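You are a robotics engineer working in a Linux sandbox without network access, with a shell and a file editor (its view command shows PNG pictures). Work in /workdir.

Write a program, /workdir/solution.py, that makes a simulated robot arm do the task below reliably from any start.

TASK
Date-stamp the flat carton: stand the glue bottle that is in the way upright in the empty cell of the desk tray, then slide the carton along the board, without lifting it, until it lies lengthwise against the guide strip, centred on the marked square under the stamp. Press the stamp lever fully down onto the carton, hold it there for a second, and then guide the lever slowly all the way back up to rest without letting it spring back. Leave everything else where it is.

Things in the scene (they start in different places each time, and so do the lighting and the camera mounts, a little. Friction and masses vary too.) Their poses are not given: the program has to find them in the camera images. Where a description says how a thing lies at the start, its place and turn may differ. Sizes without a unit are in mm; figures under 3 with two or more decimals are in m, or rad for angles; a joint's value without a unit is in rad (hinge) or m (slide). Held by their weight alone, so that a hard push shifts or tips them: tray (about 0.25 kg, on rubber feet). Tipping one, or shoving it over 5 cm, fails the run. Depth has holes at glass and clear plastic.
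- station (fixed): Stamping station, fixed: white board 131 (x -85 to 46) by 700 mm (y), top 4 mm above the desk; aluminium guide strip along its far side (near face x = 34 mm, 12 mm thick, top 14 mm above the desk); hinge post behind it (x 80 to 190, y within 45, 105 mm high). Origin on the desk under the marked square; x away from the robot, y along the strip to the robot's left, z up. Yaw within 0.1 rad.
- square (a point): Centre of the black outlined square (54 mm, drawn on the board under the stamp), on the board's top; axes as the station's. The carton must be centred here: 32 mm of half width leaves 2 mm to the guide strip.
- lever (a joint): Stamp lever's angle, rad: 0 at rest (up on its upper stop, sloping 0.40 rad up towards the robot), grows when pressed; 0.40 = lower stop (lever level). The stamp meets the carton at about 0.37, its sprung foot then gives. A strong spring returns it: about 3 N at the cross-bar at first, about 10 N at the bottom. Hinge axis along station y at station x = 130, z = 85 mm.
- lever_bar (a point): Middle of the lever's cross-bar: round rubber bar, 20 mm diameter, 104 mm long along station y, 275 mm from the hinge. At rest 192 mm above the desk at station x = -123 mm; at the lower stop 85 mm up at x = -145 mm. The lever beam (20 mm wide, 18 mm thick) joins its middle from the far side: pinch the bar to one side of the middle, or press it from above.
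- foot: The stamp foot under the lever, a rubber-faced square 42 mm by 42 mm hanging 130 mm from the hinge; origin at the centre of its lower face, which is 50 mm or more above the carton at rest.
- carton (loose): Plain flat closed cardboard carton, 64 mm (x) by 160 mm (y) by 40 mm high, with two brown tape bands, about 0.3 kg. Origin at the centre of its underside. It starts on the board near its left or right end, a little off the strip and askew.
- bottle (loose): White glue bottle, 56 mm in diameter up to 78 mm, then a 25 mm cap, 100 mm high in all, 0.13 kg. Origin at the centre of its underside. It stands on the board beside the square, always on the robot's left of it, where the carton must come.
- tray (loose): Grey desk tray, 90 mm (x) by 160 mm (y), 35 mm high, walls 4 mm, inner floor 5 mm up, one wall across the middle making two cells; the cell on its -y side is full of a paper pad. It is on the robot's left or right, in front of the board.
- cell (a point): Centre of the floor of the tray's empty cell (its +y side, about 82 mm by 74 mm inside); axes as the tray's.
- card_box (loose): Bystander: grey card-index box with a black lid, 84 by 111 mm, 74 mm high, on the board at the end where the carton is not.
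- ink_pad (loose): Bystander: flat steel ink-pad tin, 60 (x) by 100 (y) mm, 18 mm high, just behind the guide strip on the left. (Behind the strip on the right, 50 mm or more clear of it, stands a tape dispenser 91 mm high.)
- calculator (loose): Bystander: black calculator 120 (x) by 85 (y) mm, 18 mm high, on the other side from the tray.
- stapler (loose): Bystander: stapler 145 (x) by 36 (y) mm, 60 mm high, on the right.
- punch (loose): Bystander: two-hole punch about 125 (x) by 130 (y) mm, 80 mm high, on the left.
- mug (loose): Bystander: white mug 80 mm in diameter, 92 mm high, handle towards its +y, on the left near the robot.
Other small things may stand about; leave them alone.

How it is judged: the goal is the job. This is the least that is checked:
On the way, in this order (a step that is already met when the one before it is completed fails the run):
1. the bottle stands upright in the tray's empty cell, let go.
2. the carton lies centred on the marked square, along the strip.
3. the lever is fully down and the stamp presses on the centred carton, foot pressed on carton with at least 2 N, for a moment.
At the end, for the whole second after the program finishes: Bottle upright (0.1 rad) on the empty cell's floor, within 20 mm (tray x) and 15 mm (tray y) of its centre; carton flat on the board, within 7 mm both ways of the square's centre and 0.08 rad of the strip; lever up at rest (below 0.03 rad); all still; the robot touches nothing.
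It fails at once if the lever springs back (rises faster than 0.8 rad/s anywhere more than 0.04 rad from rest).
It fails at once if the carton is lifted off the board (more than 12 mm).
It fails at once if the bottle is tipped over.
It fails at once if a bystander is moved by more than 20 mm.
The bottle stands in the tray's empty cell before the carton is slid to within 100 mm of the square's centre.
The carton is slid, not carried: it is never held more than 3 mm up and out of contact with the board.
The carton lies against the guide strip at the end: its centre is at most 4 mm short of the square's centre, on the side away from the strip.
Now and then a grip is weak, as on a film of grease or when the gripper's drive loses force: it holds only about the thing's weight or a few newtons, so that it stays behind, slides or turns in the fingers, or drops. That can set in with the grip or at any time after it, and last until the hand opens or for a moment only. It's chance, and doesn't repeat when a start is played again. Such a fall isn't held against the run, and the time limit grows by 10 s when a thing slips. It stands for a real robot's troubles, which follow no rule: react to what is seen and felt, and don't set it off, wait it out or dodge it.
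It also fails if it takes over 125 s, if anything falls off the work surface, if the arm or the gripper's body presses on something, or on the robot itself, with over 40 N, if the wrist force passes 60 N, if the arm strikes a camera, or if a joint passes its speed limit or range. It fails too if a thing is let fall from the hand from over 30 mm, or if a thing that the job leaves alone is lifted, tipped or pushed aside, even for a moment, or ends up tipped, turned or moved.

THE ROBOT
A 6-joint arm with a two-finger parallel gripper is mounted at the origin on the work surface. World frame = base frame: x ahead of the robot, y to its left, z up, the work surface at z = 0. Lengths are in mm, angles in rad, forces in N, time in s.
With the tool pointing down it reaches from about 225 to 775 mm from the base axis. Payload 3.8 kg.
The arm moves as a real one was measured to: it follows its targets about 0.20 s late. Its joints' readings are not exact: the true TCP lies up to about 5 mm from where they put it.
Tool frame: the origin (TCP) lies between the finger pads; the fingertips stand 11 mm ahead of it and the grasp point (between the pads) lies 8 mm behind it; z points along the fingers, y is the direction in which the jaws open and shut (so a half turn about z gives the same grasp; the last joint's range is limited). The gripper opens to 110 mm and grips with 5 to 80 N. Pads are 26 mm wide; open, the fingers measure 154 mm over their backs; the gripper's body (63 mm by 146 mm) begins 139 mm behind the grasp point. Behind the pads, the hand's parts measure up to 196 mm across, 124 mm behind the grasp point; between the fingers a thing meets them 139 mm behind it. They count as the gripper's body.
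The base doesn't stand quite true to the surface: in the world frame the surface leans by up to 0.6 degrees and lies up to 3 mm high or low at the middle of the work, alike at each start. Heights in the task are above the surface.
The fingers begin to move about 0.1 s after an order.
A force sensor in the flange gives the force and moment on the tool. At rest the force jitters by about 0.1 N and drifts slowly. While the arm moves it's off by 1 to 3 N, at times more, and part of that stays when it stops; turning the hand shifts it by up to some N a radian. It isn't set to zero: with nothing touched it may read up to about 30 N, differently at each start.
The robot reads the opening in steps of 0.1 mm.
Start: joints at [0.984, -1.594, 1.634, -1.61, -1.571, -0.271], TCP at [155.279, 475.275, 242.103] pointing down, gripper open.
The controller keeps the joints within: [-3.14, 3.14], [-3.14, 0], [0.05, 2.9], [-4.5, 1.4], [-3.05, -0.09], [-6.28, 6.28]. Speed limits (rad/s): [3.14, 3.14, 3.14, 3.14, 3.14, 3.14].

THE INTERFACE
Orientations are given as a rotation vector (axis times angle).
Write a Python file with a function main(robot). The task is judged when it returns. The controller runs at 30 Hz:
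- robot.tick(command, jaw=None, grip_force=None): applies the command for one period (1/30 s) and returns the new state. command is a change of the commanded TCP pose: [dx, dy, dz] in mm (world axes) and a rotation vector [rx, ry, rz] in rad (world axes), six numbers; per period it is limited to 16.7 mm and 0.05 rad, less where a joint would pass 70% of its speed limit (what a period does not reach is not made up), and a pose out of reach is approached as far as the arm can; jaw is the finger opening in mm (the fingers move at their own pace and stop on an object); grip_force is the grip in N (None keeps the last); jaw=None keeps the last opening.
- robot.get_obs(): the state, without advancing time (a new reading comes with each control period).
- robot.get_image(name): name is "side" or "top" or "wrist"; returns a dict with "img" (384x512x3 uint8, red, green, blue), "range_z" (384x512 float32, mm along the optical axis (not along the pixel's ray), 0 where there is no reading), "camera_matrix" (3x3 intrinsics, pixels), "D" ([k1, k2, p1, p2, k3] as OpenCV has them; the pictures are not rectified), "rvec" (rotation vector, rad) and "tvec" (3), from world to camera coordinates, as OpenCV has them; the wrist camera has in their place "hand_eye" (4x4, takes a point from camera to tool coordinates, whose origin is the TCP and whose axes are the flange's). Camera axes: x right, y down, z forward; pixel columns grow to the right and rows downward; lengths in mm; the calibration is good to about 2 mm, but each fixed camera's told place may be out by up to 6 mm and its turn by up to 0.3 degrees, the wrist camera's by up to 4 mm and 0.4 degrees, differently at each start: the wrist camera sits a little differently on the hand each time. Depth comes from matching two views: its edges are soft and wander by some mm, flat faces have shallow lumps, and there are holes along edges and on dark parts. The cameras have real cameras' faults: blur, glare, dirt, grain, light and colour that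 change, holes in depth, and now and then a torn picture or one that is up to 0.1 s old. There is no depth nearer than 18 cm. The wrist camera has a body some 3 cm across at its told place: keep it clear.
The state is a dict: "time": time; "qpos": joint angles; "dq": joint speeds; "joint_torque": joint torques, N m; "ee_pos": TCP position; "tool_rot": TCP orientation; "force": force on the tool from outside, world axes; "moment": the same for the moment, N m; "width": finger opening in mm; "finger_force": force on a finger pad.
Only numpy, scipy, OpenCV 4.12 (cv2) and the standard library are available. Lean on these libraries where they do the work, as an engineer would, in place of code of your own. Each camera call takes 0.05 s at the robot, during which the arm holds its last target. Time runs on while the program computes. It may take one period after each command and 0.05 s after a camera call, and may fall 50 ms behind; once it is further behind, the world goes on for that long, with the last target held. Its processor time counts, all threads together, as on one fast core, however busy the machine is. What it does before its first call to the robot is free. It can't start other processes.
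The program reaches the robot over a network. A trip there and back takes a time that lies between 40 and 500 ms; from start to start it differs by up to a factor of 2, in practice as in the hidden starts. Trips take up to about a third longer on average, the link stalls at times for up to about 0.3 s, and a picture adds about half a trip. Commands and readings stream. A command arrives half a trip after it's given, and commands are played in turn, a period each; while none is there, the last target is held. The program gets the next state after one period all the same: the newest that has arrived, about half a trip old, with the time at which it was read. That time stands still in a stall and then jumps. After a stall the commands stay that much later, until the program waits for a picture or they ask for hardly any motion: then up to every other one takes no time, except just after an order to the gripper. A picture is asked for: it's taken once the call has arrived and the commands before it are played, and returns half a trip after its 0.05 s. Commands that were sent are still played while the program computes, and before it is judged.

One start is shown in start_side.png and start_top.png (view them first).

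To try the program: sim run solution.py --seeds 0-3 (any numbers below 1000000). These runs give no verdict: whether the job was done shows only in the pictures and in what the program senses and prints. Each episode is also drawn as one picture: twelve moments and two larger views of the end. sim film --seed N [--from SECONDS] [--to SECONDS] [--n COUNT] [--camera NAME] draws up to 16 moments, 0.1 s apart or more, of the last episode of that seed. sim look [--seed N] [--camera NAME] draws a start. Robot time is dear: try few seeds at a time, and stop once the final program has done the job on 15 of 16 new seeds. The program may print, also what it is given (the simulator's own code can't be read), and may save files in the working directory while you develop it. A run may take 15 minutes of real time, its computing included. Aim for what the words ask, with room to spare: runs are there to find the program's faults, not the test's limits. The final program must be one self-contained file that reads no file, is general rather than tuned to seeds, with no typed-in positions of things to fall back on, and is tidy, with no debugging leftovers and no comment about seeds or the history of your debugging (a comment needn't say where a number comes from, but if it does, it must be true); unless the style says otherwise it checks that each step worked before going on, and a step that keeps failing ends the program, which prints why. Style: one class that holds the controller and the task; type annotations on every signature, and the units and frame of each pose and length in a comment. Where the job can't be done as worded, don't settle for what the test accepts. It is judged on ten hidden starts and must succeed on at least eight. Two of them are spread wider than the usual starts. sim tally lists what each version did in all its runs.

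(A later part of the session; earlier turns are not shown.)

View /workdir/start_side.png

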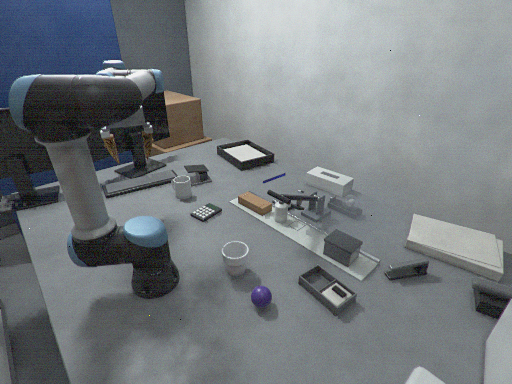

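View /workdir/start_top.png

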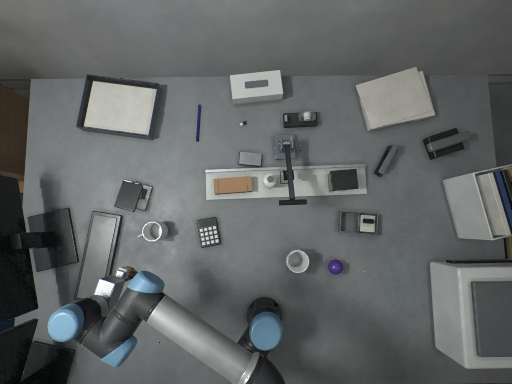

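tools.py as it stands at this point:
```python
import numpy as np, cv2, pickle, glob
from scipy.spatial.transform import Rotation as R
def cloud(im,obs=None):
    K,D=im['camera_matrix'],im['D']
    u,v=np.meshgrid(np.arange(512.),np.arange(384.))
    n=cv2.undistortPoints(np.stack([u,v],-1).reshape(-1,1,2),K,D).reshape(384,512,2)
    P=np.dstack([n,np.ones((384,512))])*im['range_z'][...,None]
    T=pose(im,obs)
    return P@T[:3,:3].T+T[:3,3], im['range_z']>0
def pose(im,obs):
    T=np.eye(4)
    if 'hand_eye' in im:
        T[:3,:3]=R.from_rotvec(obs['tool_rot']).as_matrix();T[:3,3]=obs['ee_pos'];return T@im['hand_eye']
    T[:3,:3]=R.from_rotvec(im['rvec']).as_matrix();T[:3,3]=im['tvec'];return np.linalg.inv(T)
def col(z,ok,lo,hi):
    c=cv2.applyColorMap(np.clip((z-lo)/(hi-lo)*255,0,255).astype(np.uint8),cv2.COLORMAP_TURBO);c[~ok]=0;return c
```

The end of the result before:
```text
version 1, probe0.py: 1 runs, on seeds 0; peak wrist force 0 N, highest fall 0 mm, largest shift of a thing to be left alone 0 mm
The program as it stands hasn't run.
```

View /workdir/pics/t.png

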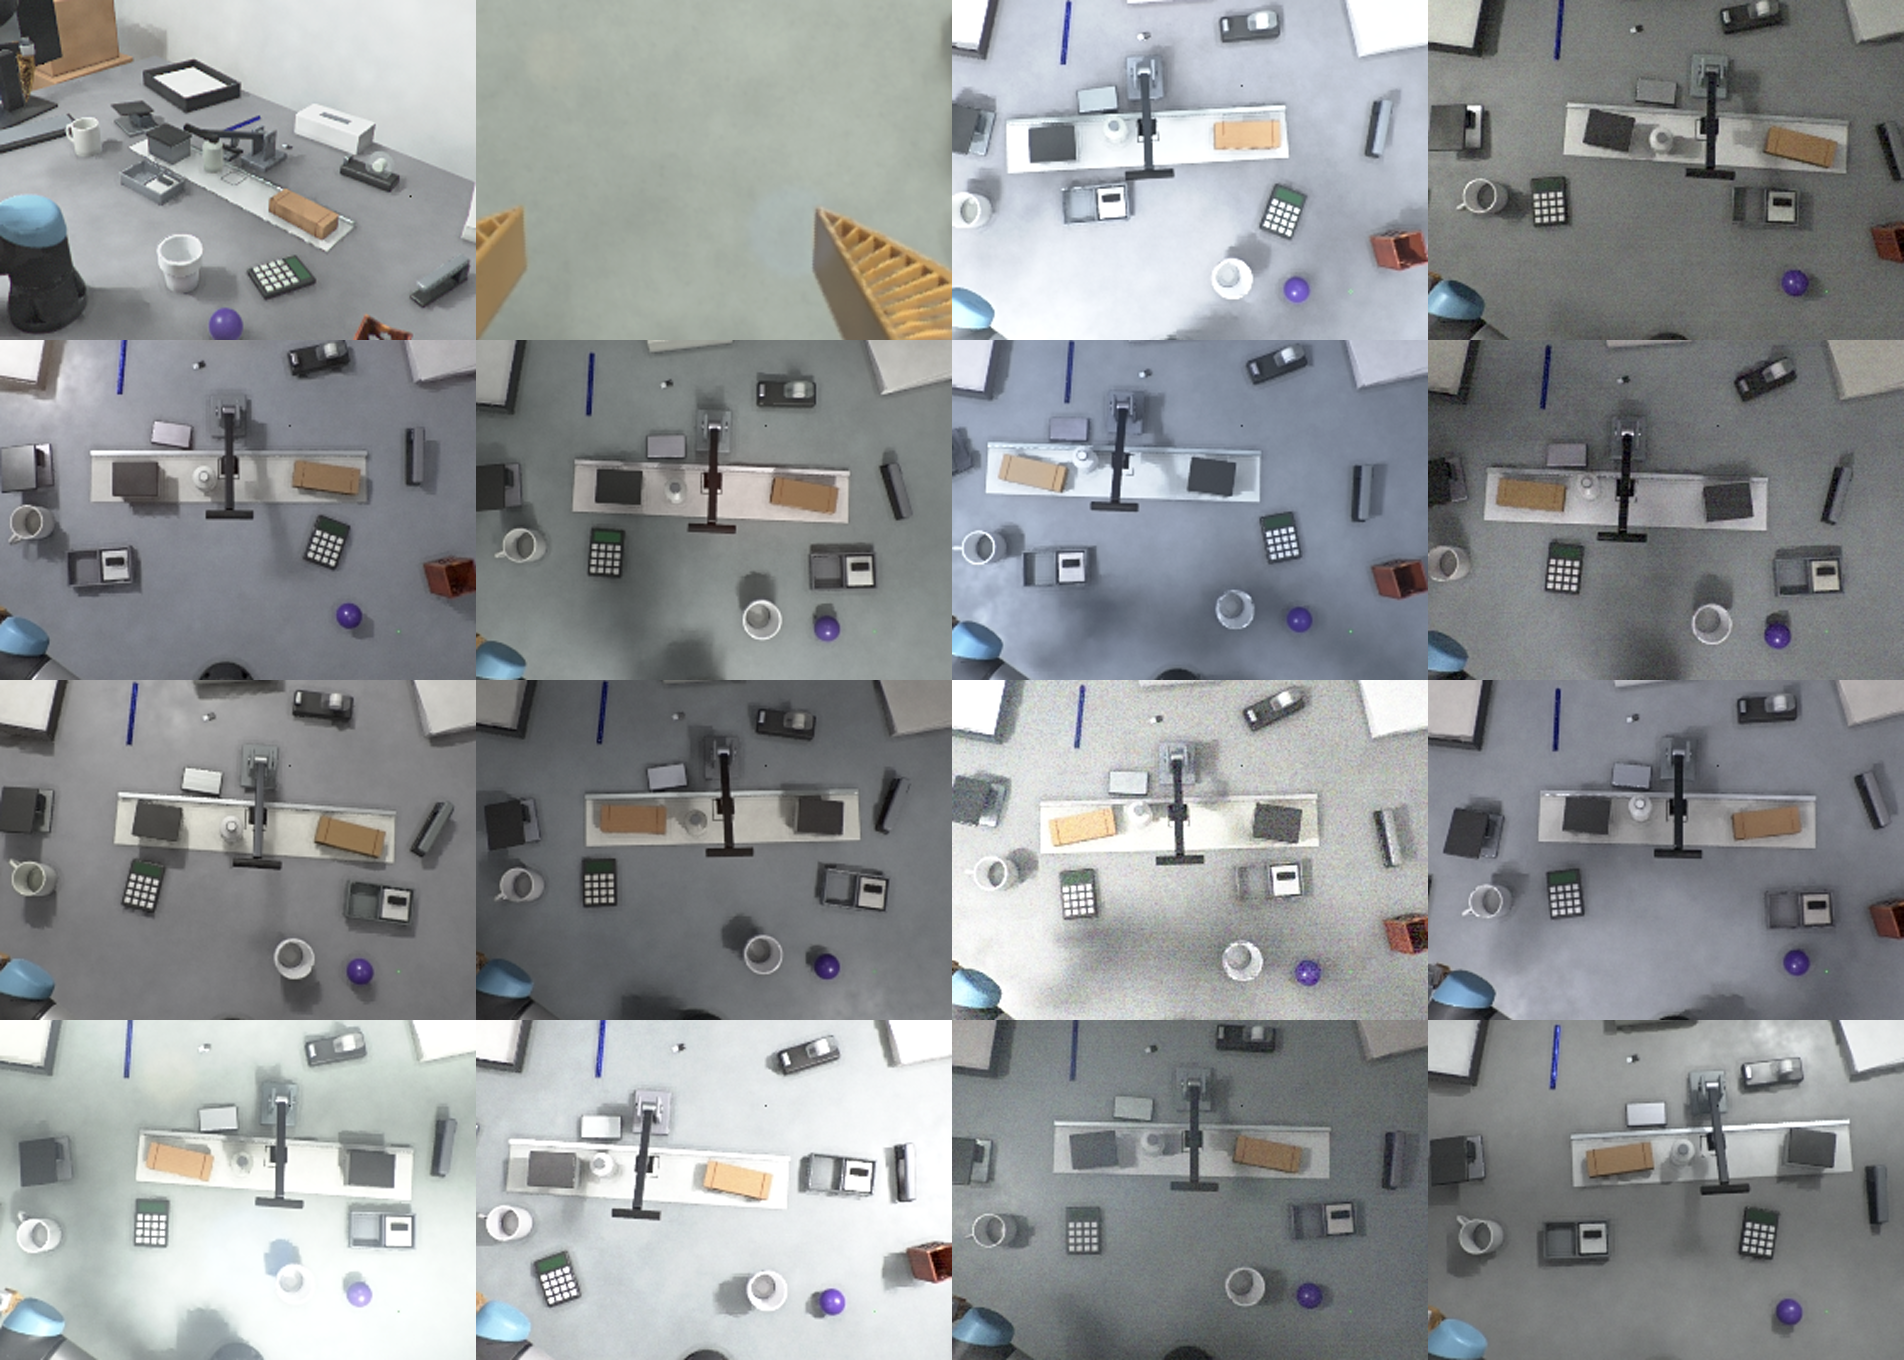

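```bash
cd /workdir; cat > coarse.py <<'E'
import numpy as np, cv2
from scipy.spatial.transform import Rotation as R
from scipy import ndimage
def cloud(im,obs=None):
    K,D=im['camera_matrix'],im['D']
    u,v=np.meshgrid(np.arange(512.),np.arange(384.))
    n=cv2.undistortPoints(np.stack([u,v],-1).reshape(-1,1,2),K,D).reshape(384,512,2)
    P=np.dstack([n,np.ones((384,512))])*im['range_z'][...,None]
    T=np.eye(4)
    if 'hand_eye' in im:
        T[:3,:3]=R.from_rotvec(obs['tool_rot']).as_matrix();T[:3,3]=obs['ee_pos'];T=T@im['hand_eye']
    else:
        T[:3,:3]=R.from_rotvec(im['rvec']).as_matrix();T[:3,3]=im['tvec'];T=np.linalg.inv(T)
    return (P@T[:3,:3].T+T[:3,3])[im['range_z']>0]
def plane(P):
    A=np.c_[P[:,:2],np.ones(len(P))];c=np.array([0,0,np.percentile(P[:,2],30)])
    for t in (12,8,5,4):
        k=abs(P[:,2]-A@c)<t;c=np.linalg.lstsq(A[k],P[k,2],rcond=None)[0]
    return c
G=5.;X0,Y0=120,-700;NX,NY=140,280
def hmap(P):
    i=np.floor((P[:,:2]-[X0,Y0])/G+.5).astype(int);k=(i>=0).all(1)&(i<[NX,NY]).all(1)
    H=np.full((NX,NY),-99,np.float32);np.maximum.at(H,(i[k,0],i[k,1]),P[k,2].astype(np.float32));return H
def station(x,y):
    h=np.full(x.shape,np.nan)
    h[(abs(y)<70)&(x>-160)&(x<-85)]=0
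    h[(abs(y)<350)&(x>25)&(x<55)]=3
    h[(abs(y)<350)&(x>34)&(x<46)]=14
    h[(abs(y)<35)&(x>-113)&(x<-30)]=4
    b=(abs(y)<10)&(x>-123)&(x<130);h[b]=(95+(130-x)*np.tan(.4))[b]
    h[(abs(y)<52)&(abs(x+123)<10)]=200
    return h
def tray(x,y):
    h=np.full(x.shape,np.nan)
    h[(abs(x)<58)&(abs(y)<93)]=0
    h[(abs(x)<45)&(abs(y)<80)]=30
    h[(abs(x)<40)&(y>3)&(y<75)]=5
    return h
def carton(x,y):
    h=np.full(x.shape,np.nan)
    h[(abs(x)<44)&(abs(y)<92)]=4
    h[(abs(x)<32)&(abs(y)<80)]=44
    return h
def bottle(x,y):
    r=np.hypot(x,y);return np.select([r<12.5,r<28,r<40],[104,82,4],np.nan)
def match(H,f,size,yaws,allow=None):
    n=int(size/G);x,y=np.mgrid[-n:n+1,-n:n+1]*G;best=None
    W=(H>-50).astype(np.float32);Hc=np.clip(H,0,220)*W
    fl=lambda a,k:cv2.filter2D(a,-1,k,borderType=cv2.BORDER_CONSTANT)
    for a in yaws:
        T=f(x*np.cos(a)+y*np.sin(a),-x*np.sin(a)+y*np.cos(a));M=np.isfinite(T).astype(np.float32);T=np.nan_to_num(T).astype(np.float32)
        cnt=fl(W,M);S=(fl(Hc*Hc,M)-2*fl(Hc,T)+fl(W,T*T))/np.maximum(cnt,1);S[cnt<.55*M.sum()]=1e9
        if allow is not None:S[~allow]=1e9
        i=np.unravel_index(S.argmin(),S.shape)
        if best is None or S[i]<best[0]:best=(S[i],X0+i[0]*G,Y0+i[1]*G,a)
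    return np.array(best[1:]),np.sqrt(best[0])
def coarse(im):
    P=cloud(im);P=P[(P[:,0]>X0)&(P[:,0]<820)&(abs(P[:,1])<700)]
    c=plane(P[::5]);P[:,2]-=P[:,:2]@c[:2]+c[2];H=hmap(P)
    gx,gy=np.mgrid[:NX,:NY]*G;gx+=X0;gy+=Y0
    s=match(H,station,360,np.arange(-.15,.16,.03),(abs(gy)<300)&(gx>350));a=s[0][2]
    sx=(gx-s[0][0])*np.cos(a)+(gy-s[0][1])*np.sin(a);sy=-(gx-s[0][0])*np.sin(a)+(gy-s[0][1])*np.cos(a)
    on=(sx>-70)&(sx<25)
    b=match(H,bottle,45,[0],on&(sy>30)&(sy<200))
    k=match(H,carton,110,a+np.arange(-.4,.41,.05),on&(abs(sy)<340))
    t=match(H,tray,115,np.arange(-.5,.51,.1))
    return dict(station=s,bottle=b,carton=k,tray=t,plane=c),H
E
python3 -c "
import pickle,glob,time
from coarse import *
d=pickle.load(open(glob.glob('data/p0*')[0],'rb'))
t=time.process_time();r,H=coarse(d['top']);print(r,time.process_time()-t)
"
cat > probe1.py <<E
$(cat coarse.py)
import pickle,time
def down(yaw): return R.from_euler('z',yaw)*R.from_rotvec([np.pi,0,0])
def main(robot):
    o=robot.get_obs();st={'p':o['ee_pos'].copy(),'r':R.from_rotvec(o['tool_rot'])};log=[]
    def go(p,yaw,v=300,jaw=None):
        dp=np.array(p)-st['p'];dr=(down(yaw)*st['r'].inv()).as_rotvec()
        n=int(30*max(1.57*np.linalg.norm(dp)/v,1.57*np.linalg.norm(dr)/1.3,.4))
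        s=np.diff(.5-.5*np.cos(np.linspace(0,np.pi,n+1)))
        for k in s: o=robot.tick(np.r_[dp*k,dr*k],jaw);log.append(o)
        st['p']=np.array(p,float);st['r']=down(yaw);t0=o['time']
        for i in range(60):
            o=robot.tick([0]*6);log.append(o)
            if np.linalg.norm(o['ee_pos']-p)<1 and abs(o['dq']).max()<.01:break
        print('settle',i,np.round(o['ee_pos']-p,2),np.round(o['force'],1),o['time'])
    d={'top':robot.get_image('top')};r,H=coarse(d['top']);print(r);d['coarse']=r
    S=r['station'][0];a=S[2]
    def view(name,xy,yaw,z):
        go([xy[0]+84*np.cos(yaw),xy[1]+84*np.sin(yaw),z],yaw)
        im=robot.get_image('wrist');d[name]=(im,robot.get_obs())
    A=a-np.pi/2
    go(st['p']+[0,0,30],-1.885)
    view('bottle',r['bottle'][0][:2]+[0,20],A,250)
    view('lever',S[:2]+[-30,0],A,270)
    view('carton',r['carton'][0][:2]+[0,20],A,250)
    view('tray',r['tray'][0][:2]+[0,40],A,250)
    view('leverC',S[:2]+[-110,0],a,270)
    d['log']=log
    pickle.dump(d,open('data/p1_%d_%d.pkl'%(S[0],S[1]),'wb'))
E
sim run probe1.py --seeds 3-5
```

```text
{'station': (array([ 5.95e+02,  5.00e+01, -9.00e-02]), np.float32(21.336067)), 'bottle': (array([570., 125.,   0.]), np.float32(18.272894)), 'carton': (array([ 5.4e+02, -1.4e+02, -9.0e-02]), np.float32(9.240859)), 'tray': (array([ 3.55e+02, -3.40e+02,  1.00e-01]), np.float32(9.335515)), 'plane': array([2.02326116e-03, 5.64426542e-03, 8.17325195e+00])} 0.6552182579999999
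seed 3: ran (16.23 s, 0.37 s of it while the program computed)
  peaks (forces smoothed over 0.04 s; joint_speed as a share of its limit): {'wrist_N': 1.84, 'joint_speed': 0.28}
  printed:
    {'station': (array([ 5.55e+02, -5.00e+00,  3.00e-02]), np.float32(18.132233)), 'bottle': (array([525.,  55.,   0.]), np.float32(20.701326)), 'carton': (array([ 5.35e+02, -2.45e+02, -1.20e-01]), np.float32(9.145678)), 'tray': (array([ 380. , -215. ,   -0.4]), np.float32(11.338194)), 'plane': array([2.69086599e-03, 1.90846587e-03, 4.95986632e+00])}
    settle 20 [ 0.04  0.   -0.29] [ 3.  -0.2  0. ] 1.7583
    settle 16 [-0.27  0.38 -0.01] [ 3.   0.2 -0. ] 5.5
    settle 22 [ 0.04  0.29 -0.11] [3.  0.3 0.1] 7.1167
    settle 19 [-0.02  0.45 -0.04] [2.7 0.4 0.3] 9.3583
    settle 21 [ 0.37 -0.13  0.08] [ 3.3  0.2 -0.1] 11.375
    settle 19 [-0.1  -0.27 -0.02] [ 1.6 -1.  -0.1] 14.35
seed 4: ran (16.04 s, 0.3 s of it while the program computed)
  peaks (forces smoothed over 0.04 s; joint_speed as a share of its limit): {'wrist_N': 1.78, 'joint_speed': 0.26}
  printed:
    {'station': (array([ 5.65e+02, -3.00e+01, -9.00e-02]), np.float32(22.789217)), 'bottle': (array([540.,  60.,   0.]), np.float32(18.21938)), 'carton': (array([ 5.25e+02, -2.55e+02, -1.90e-01]), np.float32(9.3921385)), 'tray': (array([ 3.3e+02, -3.5e+02, -1.0e-01]), np.float32(9.716159)), 'plane': array([ 3.29309383e-03,  7.92546274e-03, -5.31153922e+00])}
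    settle 19 [ 0.06  0.04 -0.17] [-9.  -1.1 -2.8] 1.6333
    settle 19 [-0.32  0.42  0.02] [-8.4 -0.7 -2.5] 5.4667
    settle 19 [ 0.07  0.42 -0.05] [-8.3 -1.2 -2.6] 7.0667
    settle 17 [0.04 0.57 0.02] [-8.  -1.  -2.3] 9.1
    settle 18 [0.37 0.12 0.03] [-8.  -1.2 -2.4] 11.1667
    settle 16 [-0.19 -0.34 -0.03] [-3.9 -1.  -2.7] 14.2583
seed 5: ran (16.96 s, 0.36 s of it while the program computed)
  peaks (forces smoothed over 0.04 s; joint_speed as a share of its limit): {'wrist_N': 1.51, 'joint_speed': 0.5}
  printed:
    {'station': (array([ 5.90e+02,  1.35e+02, -6.00e-02]), np.float32(23.019693)), 'bottle': (array([595., 225.,   0.]), np.float32(21.745573)), 'carton': (array([ 5.65e+02,  3.60e+02, -2.10e-01]), np.float32(9.975567)), 'tray': (array([3.30e+02, 3.05e+02, 1.00e-01]), np.float32(9.533965)), 'plane': array([ 5.29562122e-03,  6.72953995e-03, -7.96693780e+00])}
    settle 20 [ 0.    0.01 -0.32] [ 1.5 -9.2 -2. ] 1.7917
    settle 19 [-0.29  0.19 -0.01] [ 1.1 -8.7 -1.3] 5.2667
    settle 21 [ 0.18  0.37 -0.08] [ 1.1 -8.7 -2.2] 7.0667
    settle 19 [-0.   -0.52  0.  ] [ 1.  -9.7 -1.4] 9.4833
    settle 20 [0.5  0.07 0.07] [ 1.1 -9.3 -1.5] 11.8667
    settle 22 [-0.08  0.05  0.  ] [ -0.1 -12.3  -1.1] 15.0083
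seed 3 drawn, picture: /workdir/pics/film_4_3.png
seed 4 drawn, picture: /workdir/pics/film_4_4.png
seed 5 drawn, picture: /workdir/pics/film_4_5.png
3 run
```

```bash
cd /workdir; cat > show.py <<'E'
from tools import *
import sys
for i,f in enumerate(sorted(glob.glob('data/p1*'))):
    d=pickle.load(open(f,'rb'));rows=[]
    for n in ['bottle','lever','carton','tray','leverC']:
        im,o=d[n];P,ok=cloud(im,o)
        rows.append(np.vstack([im['img'][...,::-1],col(P[...,2],ok,-10,110)]))
    P,ok=cloud(d['top'])
    rows.append(np.vstack([cv2.resize(a[100:292,150:406],None,fx=2,fy=2) for a in (d['top']['img'][...,::-1],col(P[...,2],ok,-10,110))]))
    cv2.imwrite('pics/v%d.png'%i,np.vstack([np.hstack(rows[:3]),np.hstack(rows[3:])]))
E
python3 show.py
```

View /workdir/pics/v0.png

View /workdir/pics/v2.png

View /workdir/pics/film_4_3.png

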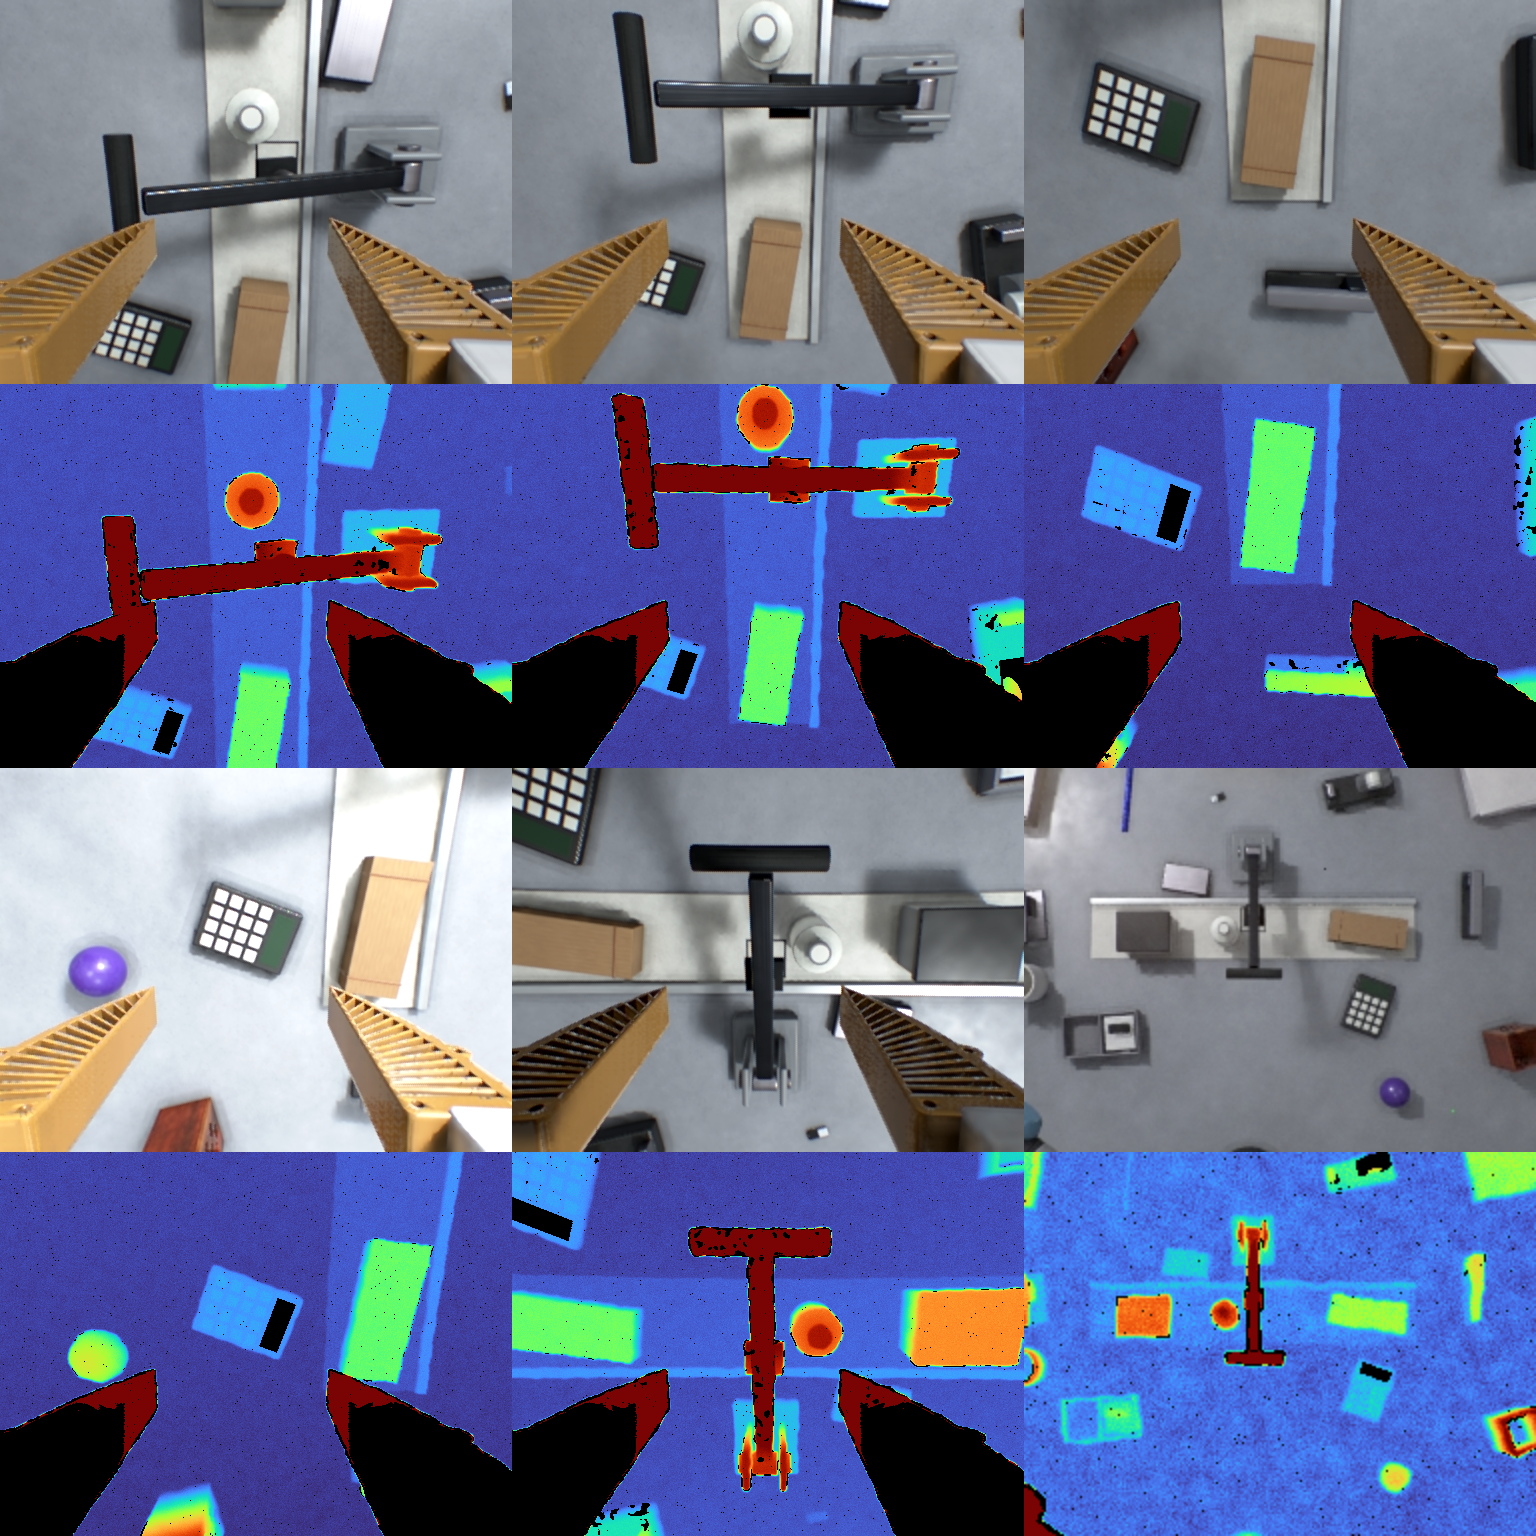

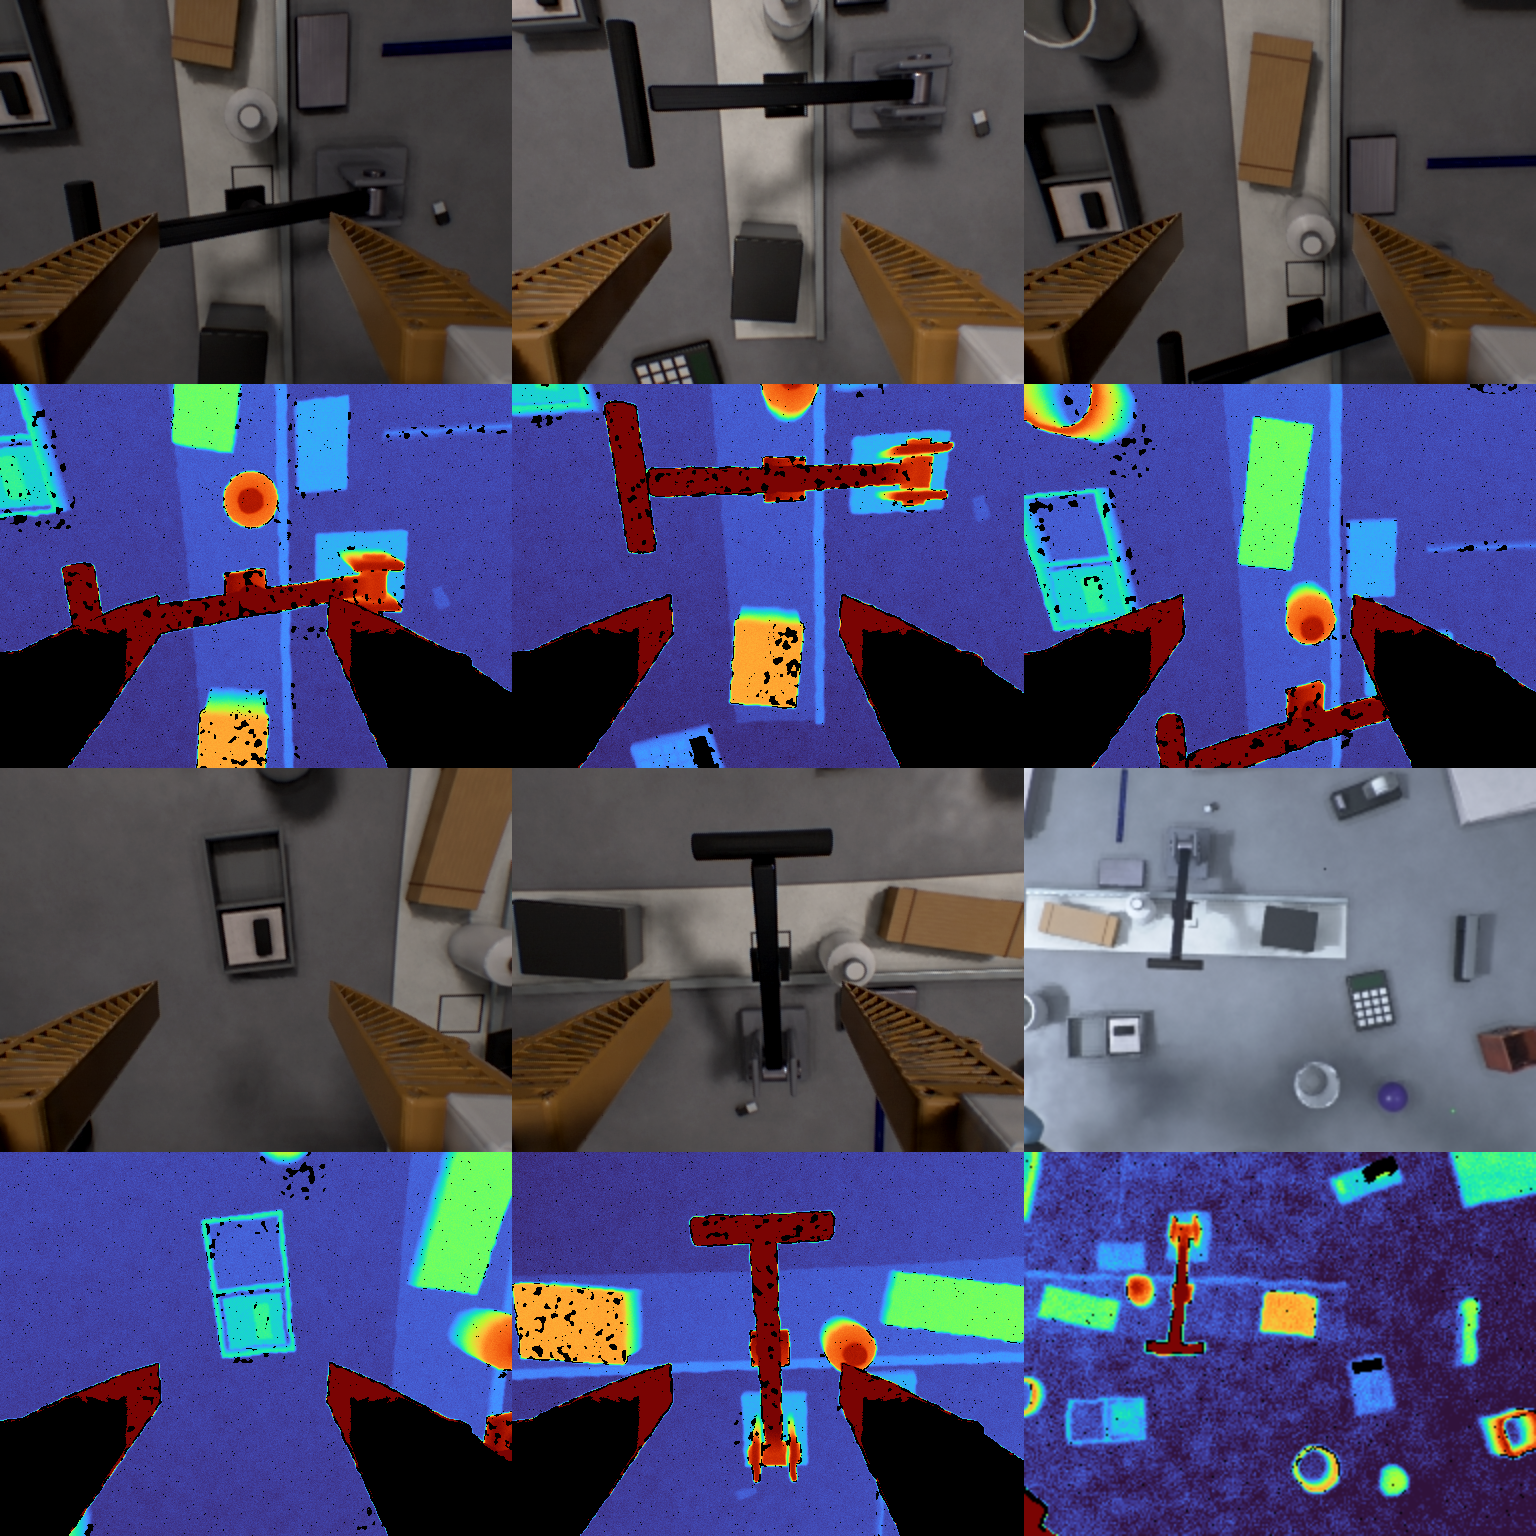

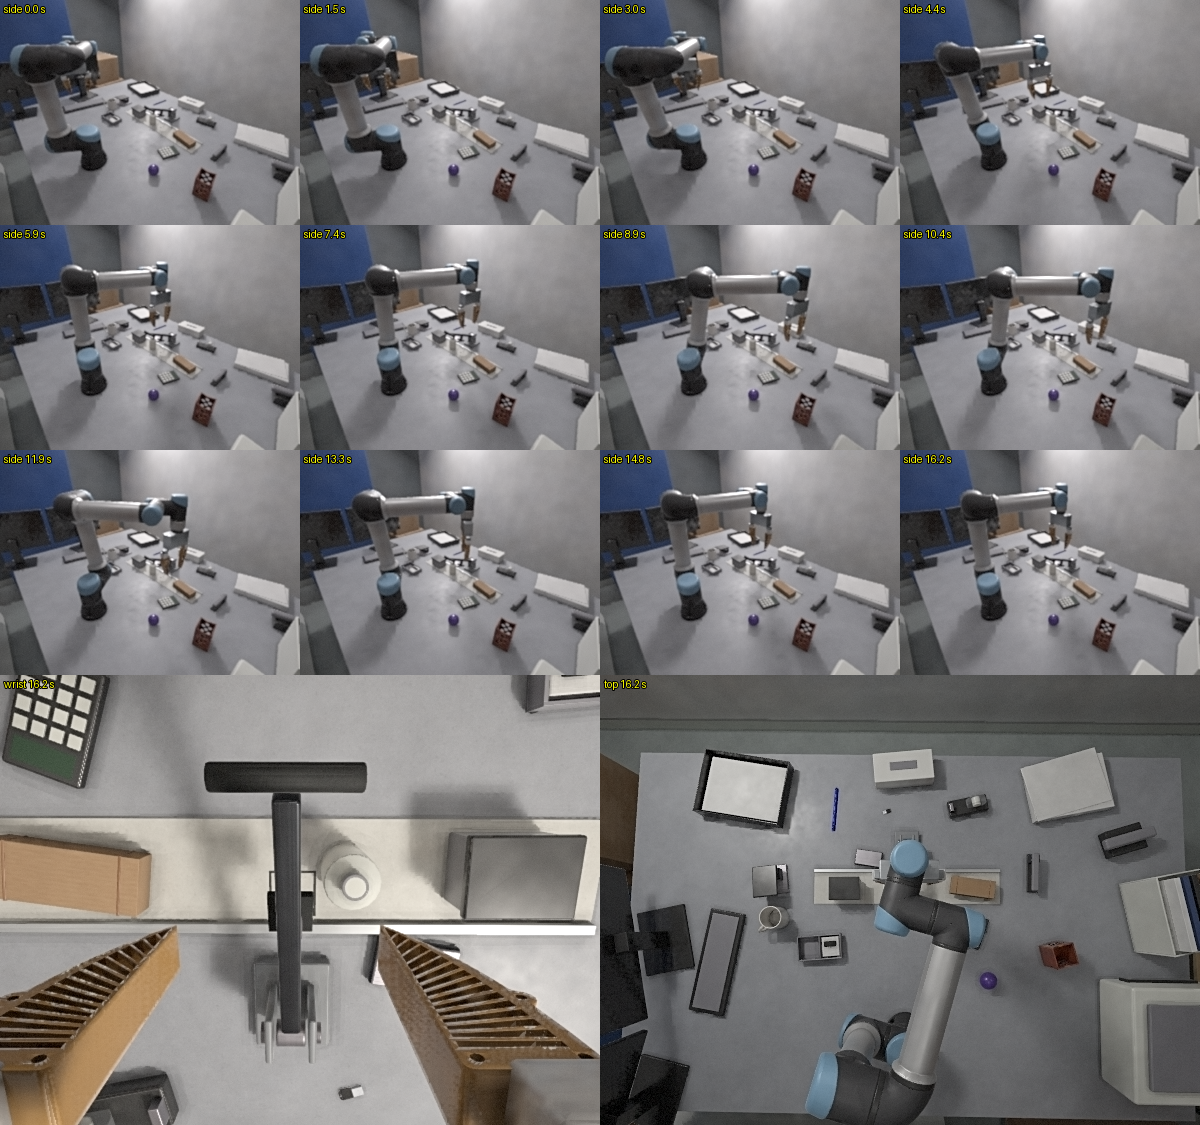

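```bash
cd /workdir; cat > an.py <<'E'
from tools import *
from coarse import plane
np.set_printoptions(precision=2,suppress=True,linewidth=200)
can=[]
for i,f in enumerate(sorted(glob.glob('data/p1*'))):
    d=pickle.load(open(f,'rb'));print(f,d['bottle'][0]['hand_eye'][:3,3],d['bottle'][0]['camera_matrix'].ravel()[[0,2,5]],d['bottle'][0]['D'])
    for n in ['bottle','lever','carton','tray','leverC']:
        im,o=d[n];P,ok=cloud(im,o);Q=P[ok];Q=Q[Q[:,2]<12];c=plane(Q[::7]);
        k=abs(Q[:,2]-Q[:,:2]@c[:2]-c[2])<2;c=np.linalg.lstsq(np.c_[Q[k,:2],np.ones(k.sum())],Q[k,2],rcond=None)[0]
        cam=pose(im,o)[:3,3];print(n,cam,c[:2]*1000,c[:2]@cam[:2]+c[2])
        T=(P[ok]-o['ee_pos'])@R.from_rotvec(o['tool_rot']).as_matrix()
        F=T[(T[:,2]<20)&(abs(T[:,0])<25)&(abs(abs(T[:,1])-65)<25)]
        for s in(-1,1):
            G=F[F[:,1]*s>0]
            top=G[(abs(G[:,1])>61)&(G[:,2]<-12)];inn=G[(G[:,0]>-6)&(G[:,0]<6)&(G[:,2]<0)]
            print('   ',s,len(G),'xtop',np.median(top[:,0]).round(2),'yin',np.median(inn[:,1]).round(2),'ztip',np.percentile(G[:,2],[95,99]),'x',np.percentile(G[:,0],[5,99]))
        if n=='bottle':
            img=np.zeros((500,1500,3),np.uint8)
            for p in F:
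                cv2.circle(img,(int(abs(p[1])*6-200),int(p[2]*6+350)),0,(0,255,255) if p[1]>0 else (255,255,0))
                cv2.circle(img,(int(p[0]*6+550),int(p[2]*6+350)),0,(0,255,255) if p[1]>0 else (255,255,0))
            b=d['coarse']['bottle'][0];Q=P[ok];Q[:,2]-=Q[:,:2]@c[:2]+c[2];Q=Q[np.hypot(*(Q[:,:2]-b[:2]).T)<45]
            ce=Q[(Q[:,2]>98)&(Q[:,2]<108)&(np.hypot(*(Q[:,:2]-b[:2]).T)<25)].mean(0);print('cap',ce,b)
            for p in Q: cv2.circle(img,(int(np.hypot(*(p[:2]-ce[:2]))*10+900),int(1100-p[2]*10)),0,(255,255,255))
            for r in range(0,41,10): cv2.line(img,(900+r*10,0),(900+r*10,500),(0,0,160))
            for z in range(64,105,10): cv2.line(img,(900,1100-z*10),(1300,1100-z*10),(0,0,160))
            cv2.line(img,(0,416),(800,416),(0,0,160));cv2.line(img,(132,0),(132,500),(0,0,160));cv2.line(img,(472,0),(472,500),(0,0,160));cv2.line(img,(628,0),(628,500),(0,0,160))
            can.append(img)
cv2.imwrite('pics/t.png',np.vstack(can))
E
python3 an.py
```

View /workdir/pics/t.png

```text
data/p1_555_-5.pkl [ -83.8   -10.91 -207.94] [361.02 260.14 195.86] [0.12 0.   0.   0.   0.  ]
bottle [535.94  75.1  457.95] [-1.06  4.26] -0.05643663778800642
    -1 1921 xtop -11.0 yin -54.3 ztip [ 2.5  10.84] x [-12.16  17.26]
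    1 2501 xtop -10.89 yin 55.82 ztip [ 3.53 12.75] x [-12.13  17.23]
cap [527.56  59.52 103.13] [525.  55.   0.]
lever [535.92  -4.87 477.94] [-0.92  4.91] -0.5708448475363997
    -1 1900 xtop -10.95 yin -54.25 ztip [ 3.06 11.9 ] x [-12.32  16.16]
    1 2430 xtop -10.83 yin 55.68 ztip [ 3.01 11.02] x [-12.11  17.19]
carton [ 545.93 -224.86  457.95] [-0.26  5.1 ] -2.31190495161052
    -1 1927 xtop -10.97 yin -54.26 ztip [ 2.45 11.8 ] x [-12.11  17.04]
    1 2489 xtop -10.81 yin 55.75 ztip [ 3.19 11.19] x [-12.11  17.02]
tray [ 390.93 -174.89  457.96] [0.4  5.87] -1.8158969860623575
    -1 1902 xtop -10.88 yin -54.33 ztip [ 2.71 14.45] x [-12.11  15.94]
    1 2480 xtop -10.73 yin 55.71 ztip [ 3.38 11.7 ] x [-12.07  17.32]
leverC [444.9    5.88 477.93] [5.4  3.47] -0.7086699016734954
    -1 1853 xtop -11.01 yin -54.34 ztip [ 2.97 13.65] x [-12.09  17.77]
    1 2437 xtop -10.69 yin 55.74 ztip [ 3.26 13.33] x [-12.03  17.47]
data/p1_565_-30.pkl [ -83.8   -10.9  -207.94] [361.02 260.14 195.86] [0.12 0.   0.   0.   0.  ]
bottle [550.83  78.86 457.97] [0.22 4.27] -6.3461823150043655
    -1 2088 xtop -11.78 yin -54.37 ztip [ 7.1  14.17] x [-12.84  18.06]
    1 2769 xtop -11.03 yin 55.87 ztip [ 8.34 15.22] x [-12.11  17.38]
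cap [541.79  60.07 103.52] [540.  60.   0.]
lever [545.83 -31.16 477.95] [0.34 4.78] -7.074310444549141
    -1 2098 xtop -11.72 yin -54.28 ztip [ 7.29 14.77] x [-12.84  18.34]
    1 2749 xtop -11.02 yin 55.94 ztip [ 7.38 13.7 ] x [-12.11  16.46]
carton [ 535.87 -236.18  457.93] [1.08 5.52] -8.685257565393952
    -1 2117 xtop -11.53 yin -54.29 ztip [ 6.81 13.31] x [-12.73  15.91]
    1 2720 xtop -11.01 yin 55.93 ztip [ 7.91 15.27] x [-12.13  16.03]
tray [ 340.87 -311.17  457.97] [2.17 5.73] -9.450611361069146
    -1 2098 xtop -11.62 yin -54.38 ztip [ 6.66 12.43] x [-12.82  18.58]
    1 2724 xtop -10.95 yin 56.02 ztip [ 7.34 14.02] x [-12.05  14.83]
leverC [456.22 -19.18 477.96] [5.32 5.17] -7.218978077502916
    -1 2141 xtop -11.7 yin -54.42 ztip [ 6.52 13.07] x [-12.8  15.8]
    1 2746 xtop -10.96 yin 55.7 ztip [ 7.57 14.7 ] x [-12.18  16.9 ]
data/p1_590_135.pkl [ -83.79  -10.9  -207.94] [361.02 260.14 195.86] [0.12 0.   0.   0.   0.  ]
bottle [605.9  244.12 457.95] [1.86 6.16] -1.4143179242809887
    -1 1992 xtop -13.79 yin -55.1 ztip [ 5.03 12.72] x [-14.97  14.23]
    1 2399 xtop -14.05 yin 54.7 ztip [ 6.44 14.17] x [-15.16  14.79]
cap [595.17 229.94 103.1 ] [595. 225.   0.]
lever [570.89 134.13 477.91] [2.04 6.69] -1.9854214096042044
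    -1 2006 xtop -13.82 yin -55.11 ztip [ 5.43 15.52] x [-14.88  15.78]
    1 2461 xtop -14.06 yin 54.68 ztip [ 5.85 12.08] x [-15.19  15.29]
carton [575.94 379.07 457.87] [1.37 5.3 ] -0.8454879784170455
    -1 2004 xtop -13.85 yin -55.16 ztip [ 4.69 11.15] x [-14.93  15.58]
    1 2415 xtop -14.02 yin 54.69 ztip [ 5.84 12.36] x [-15.14  14.15]
tray [340.88 344.14 457.94] [4.12 5.69] -0.8169753259723245
    -1 2012 xtop -13.8 yin -55.14 ztip [ 4.81 13.02] x [-14.88  14.05]
    1 2423 xtop -14.0 yin 54.56 ztip [ 6.15 13.19] x [-15.1   16.54]
leverC [480.85 145.87 477.94] [3.18 7.24] -2.19619056661499
    -1 1945 xtop -13.74 yin -55.2 ztip [ 5.1  12.72] x [-14.87  14.62]
    1 2512 xtop -13.99 yin 54.58 ztip [ 5.83 12.56] x [-15.07  15.63]
```

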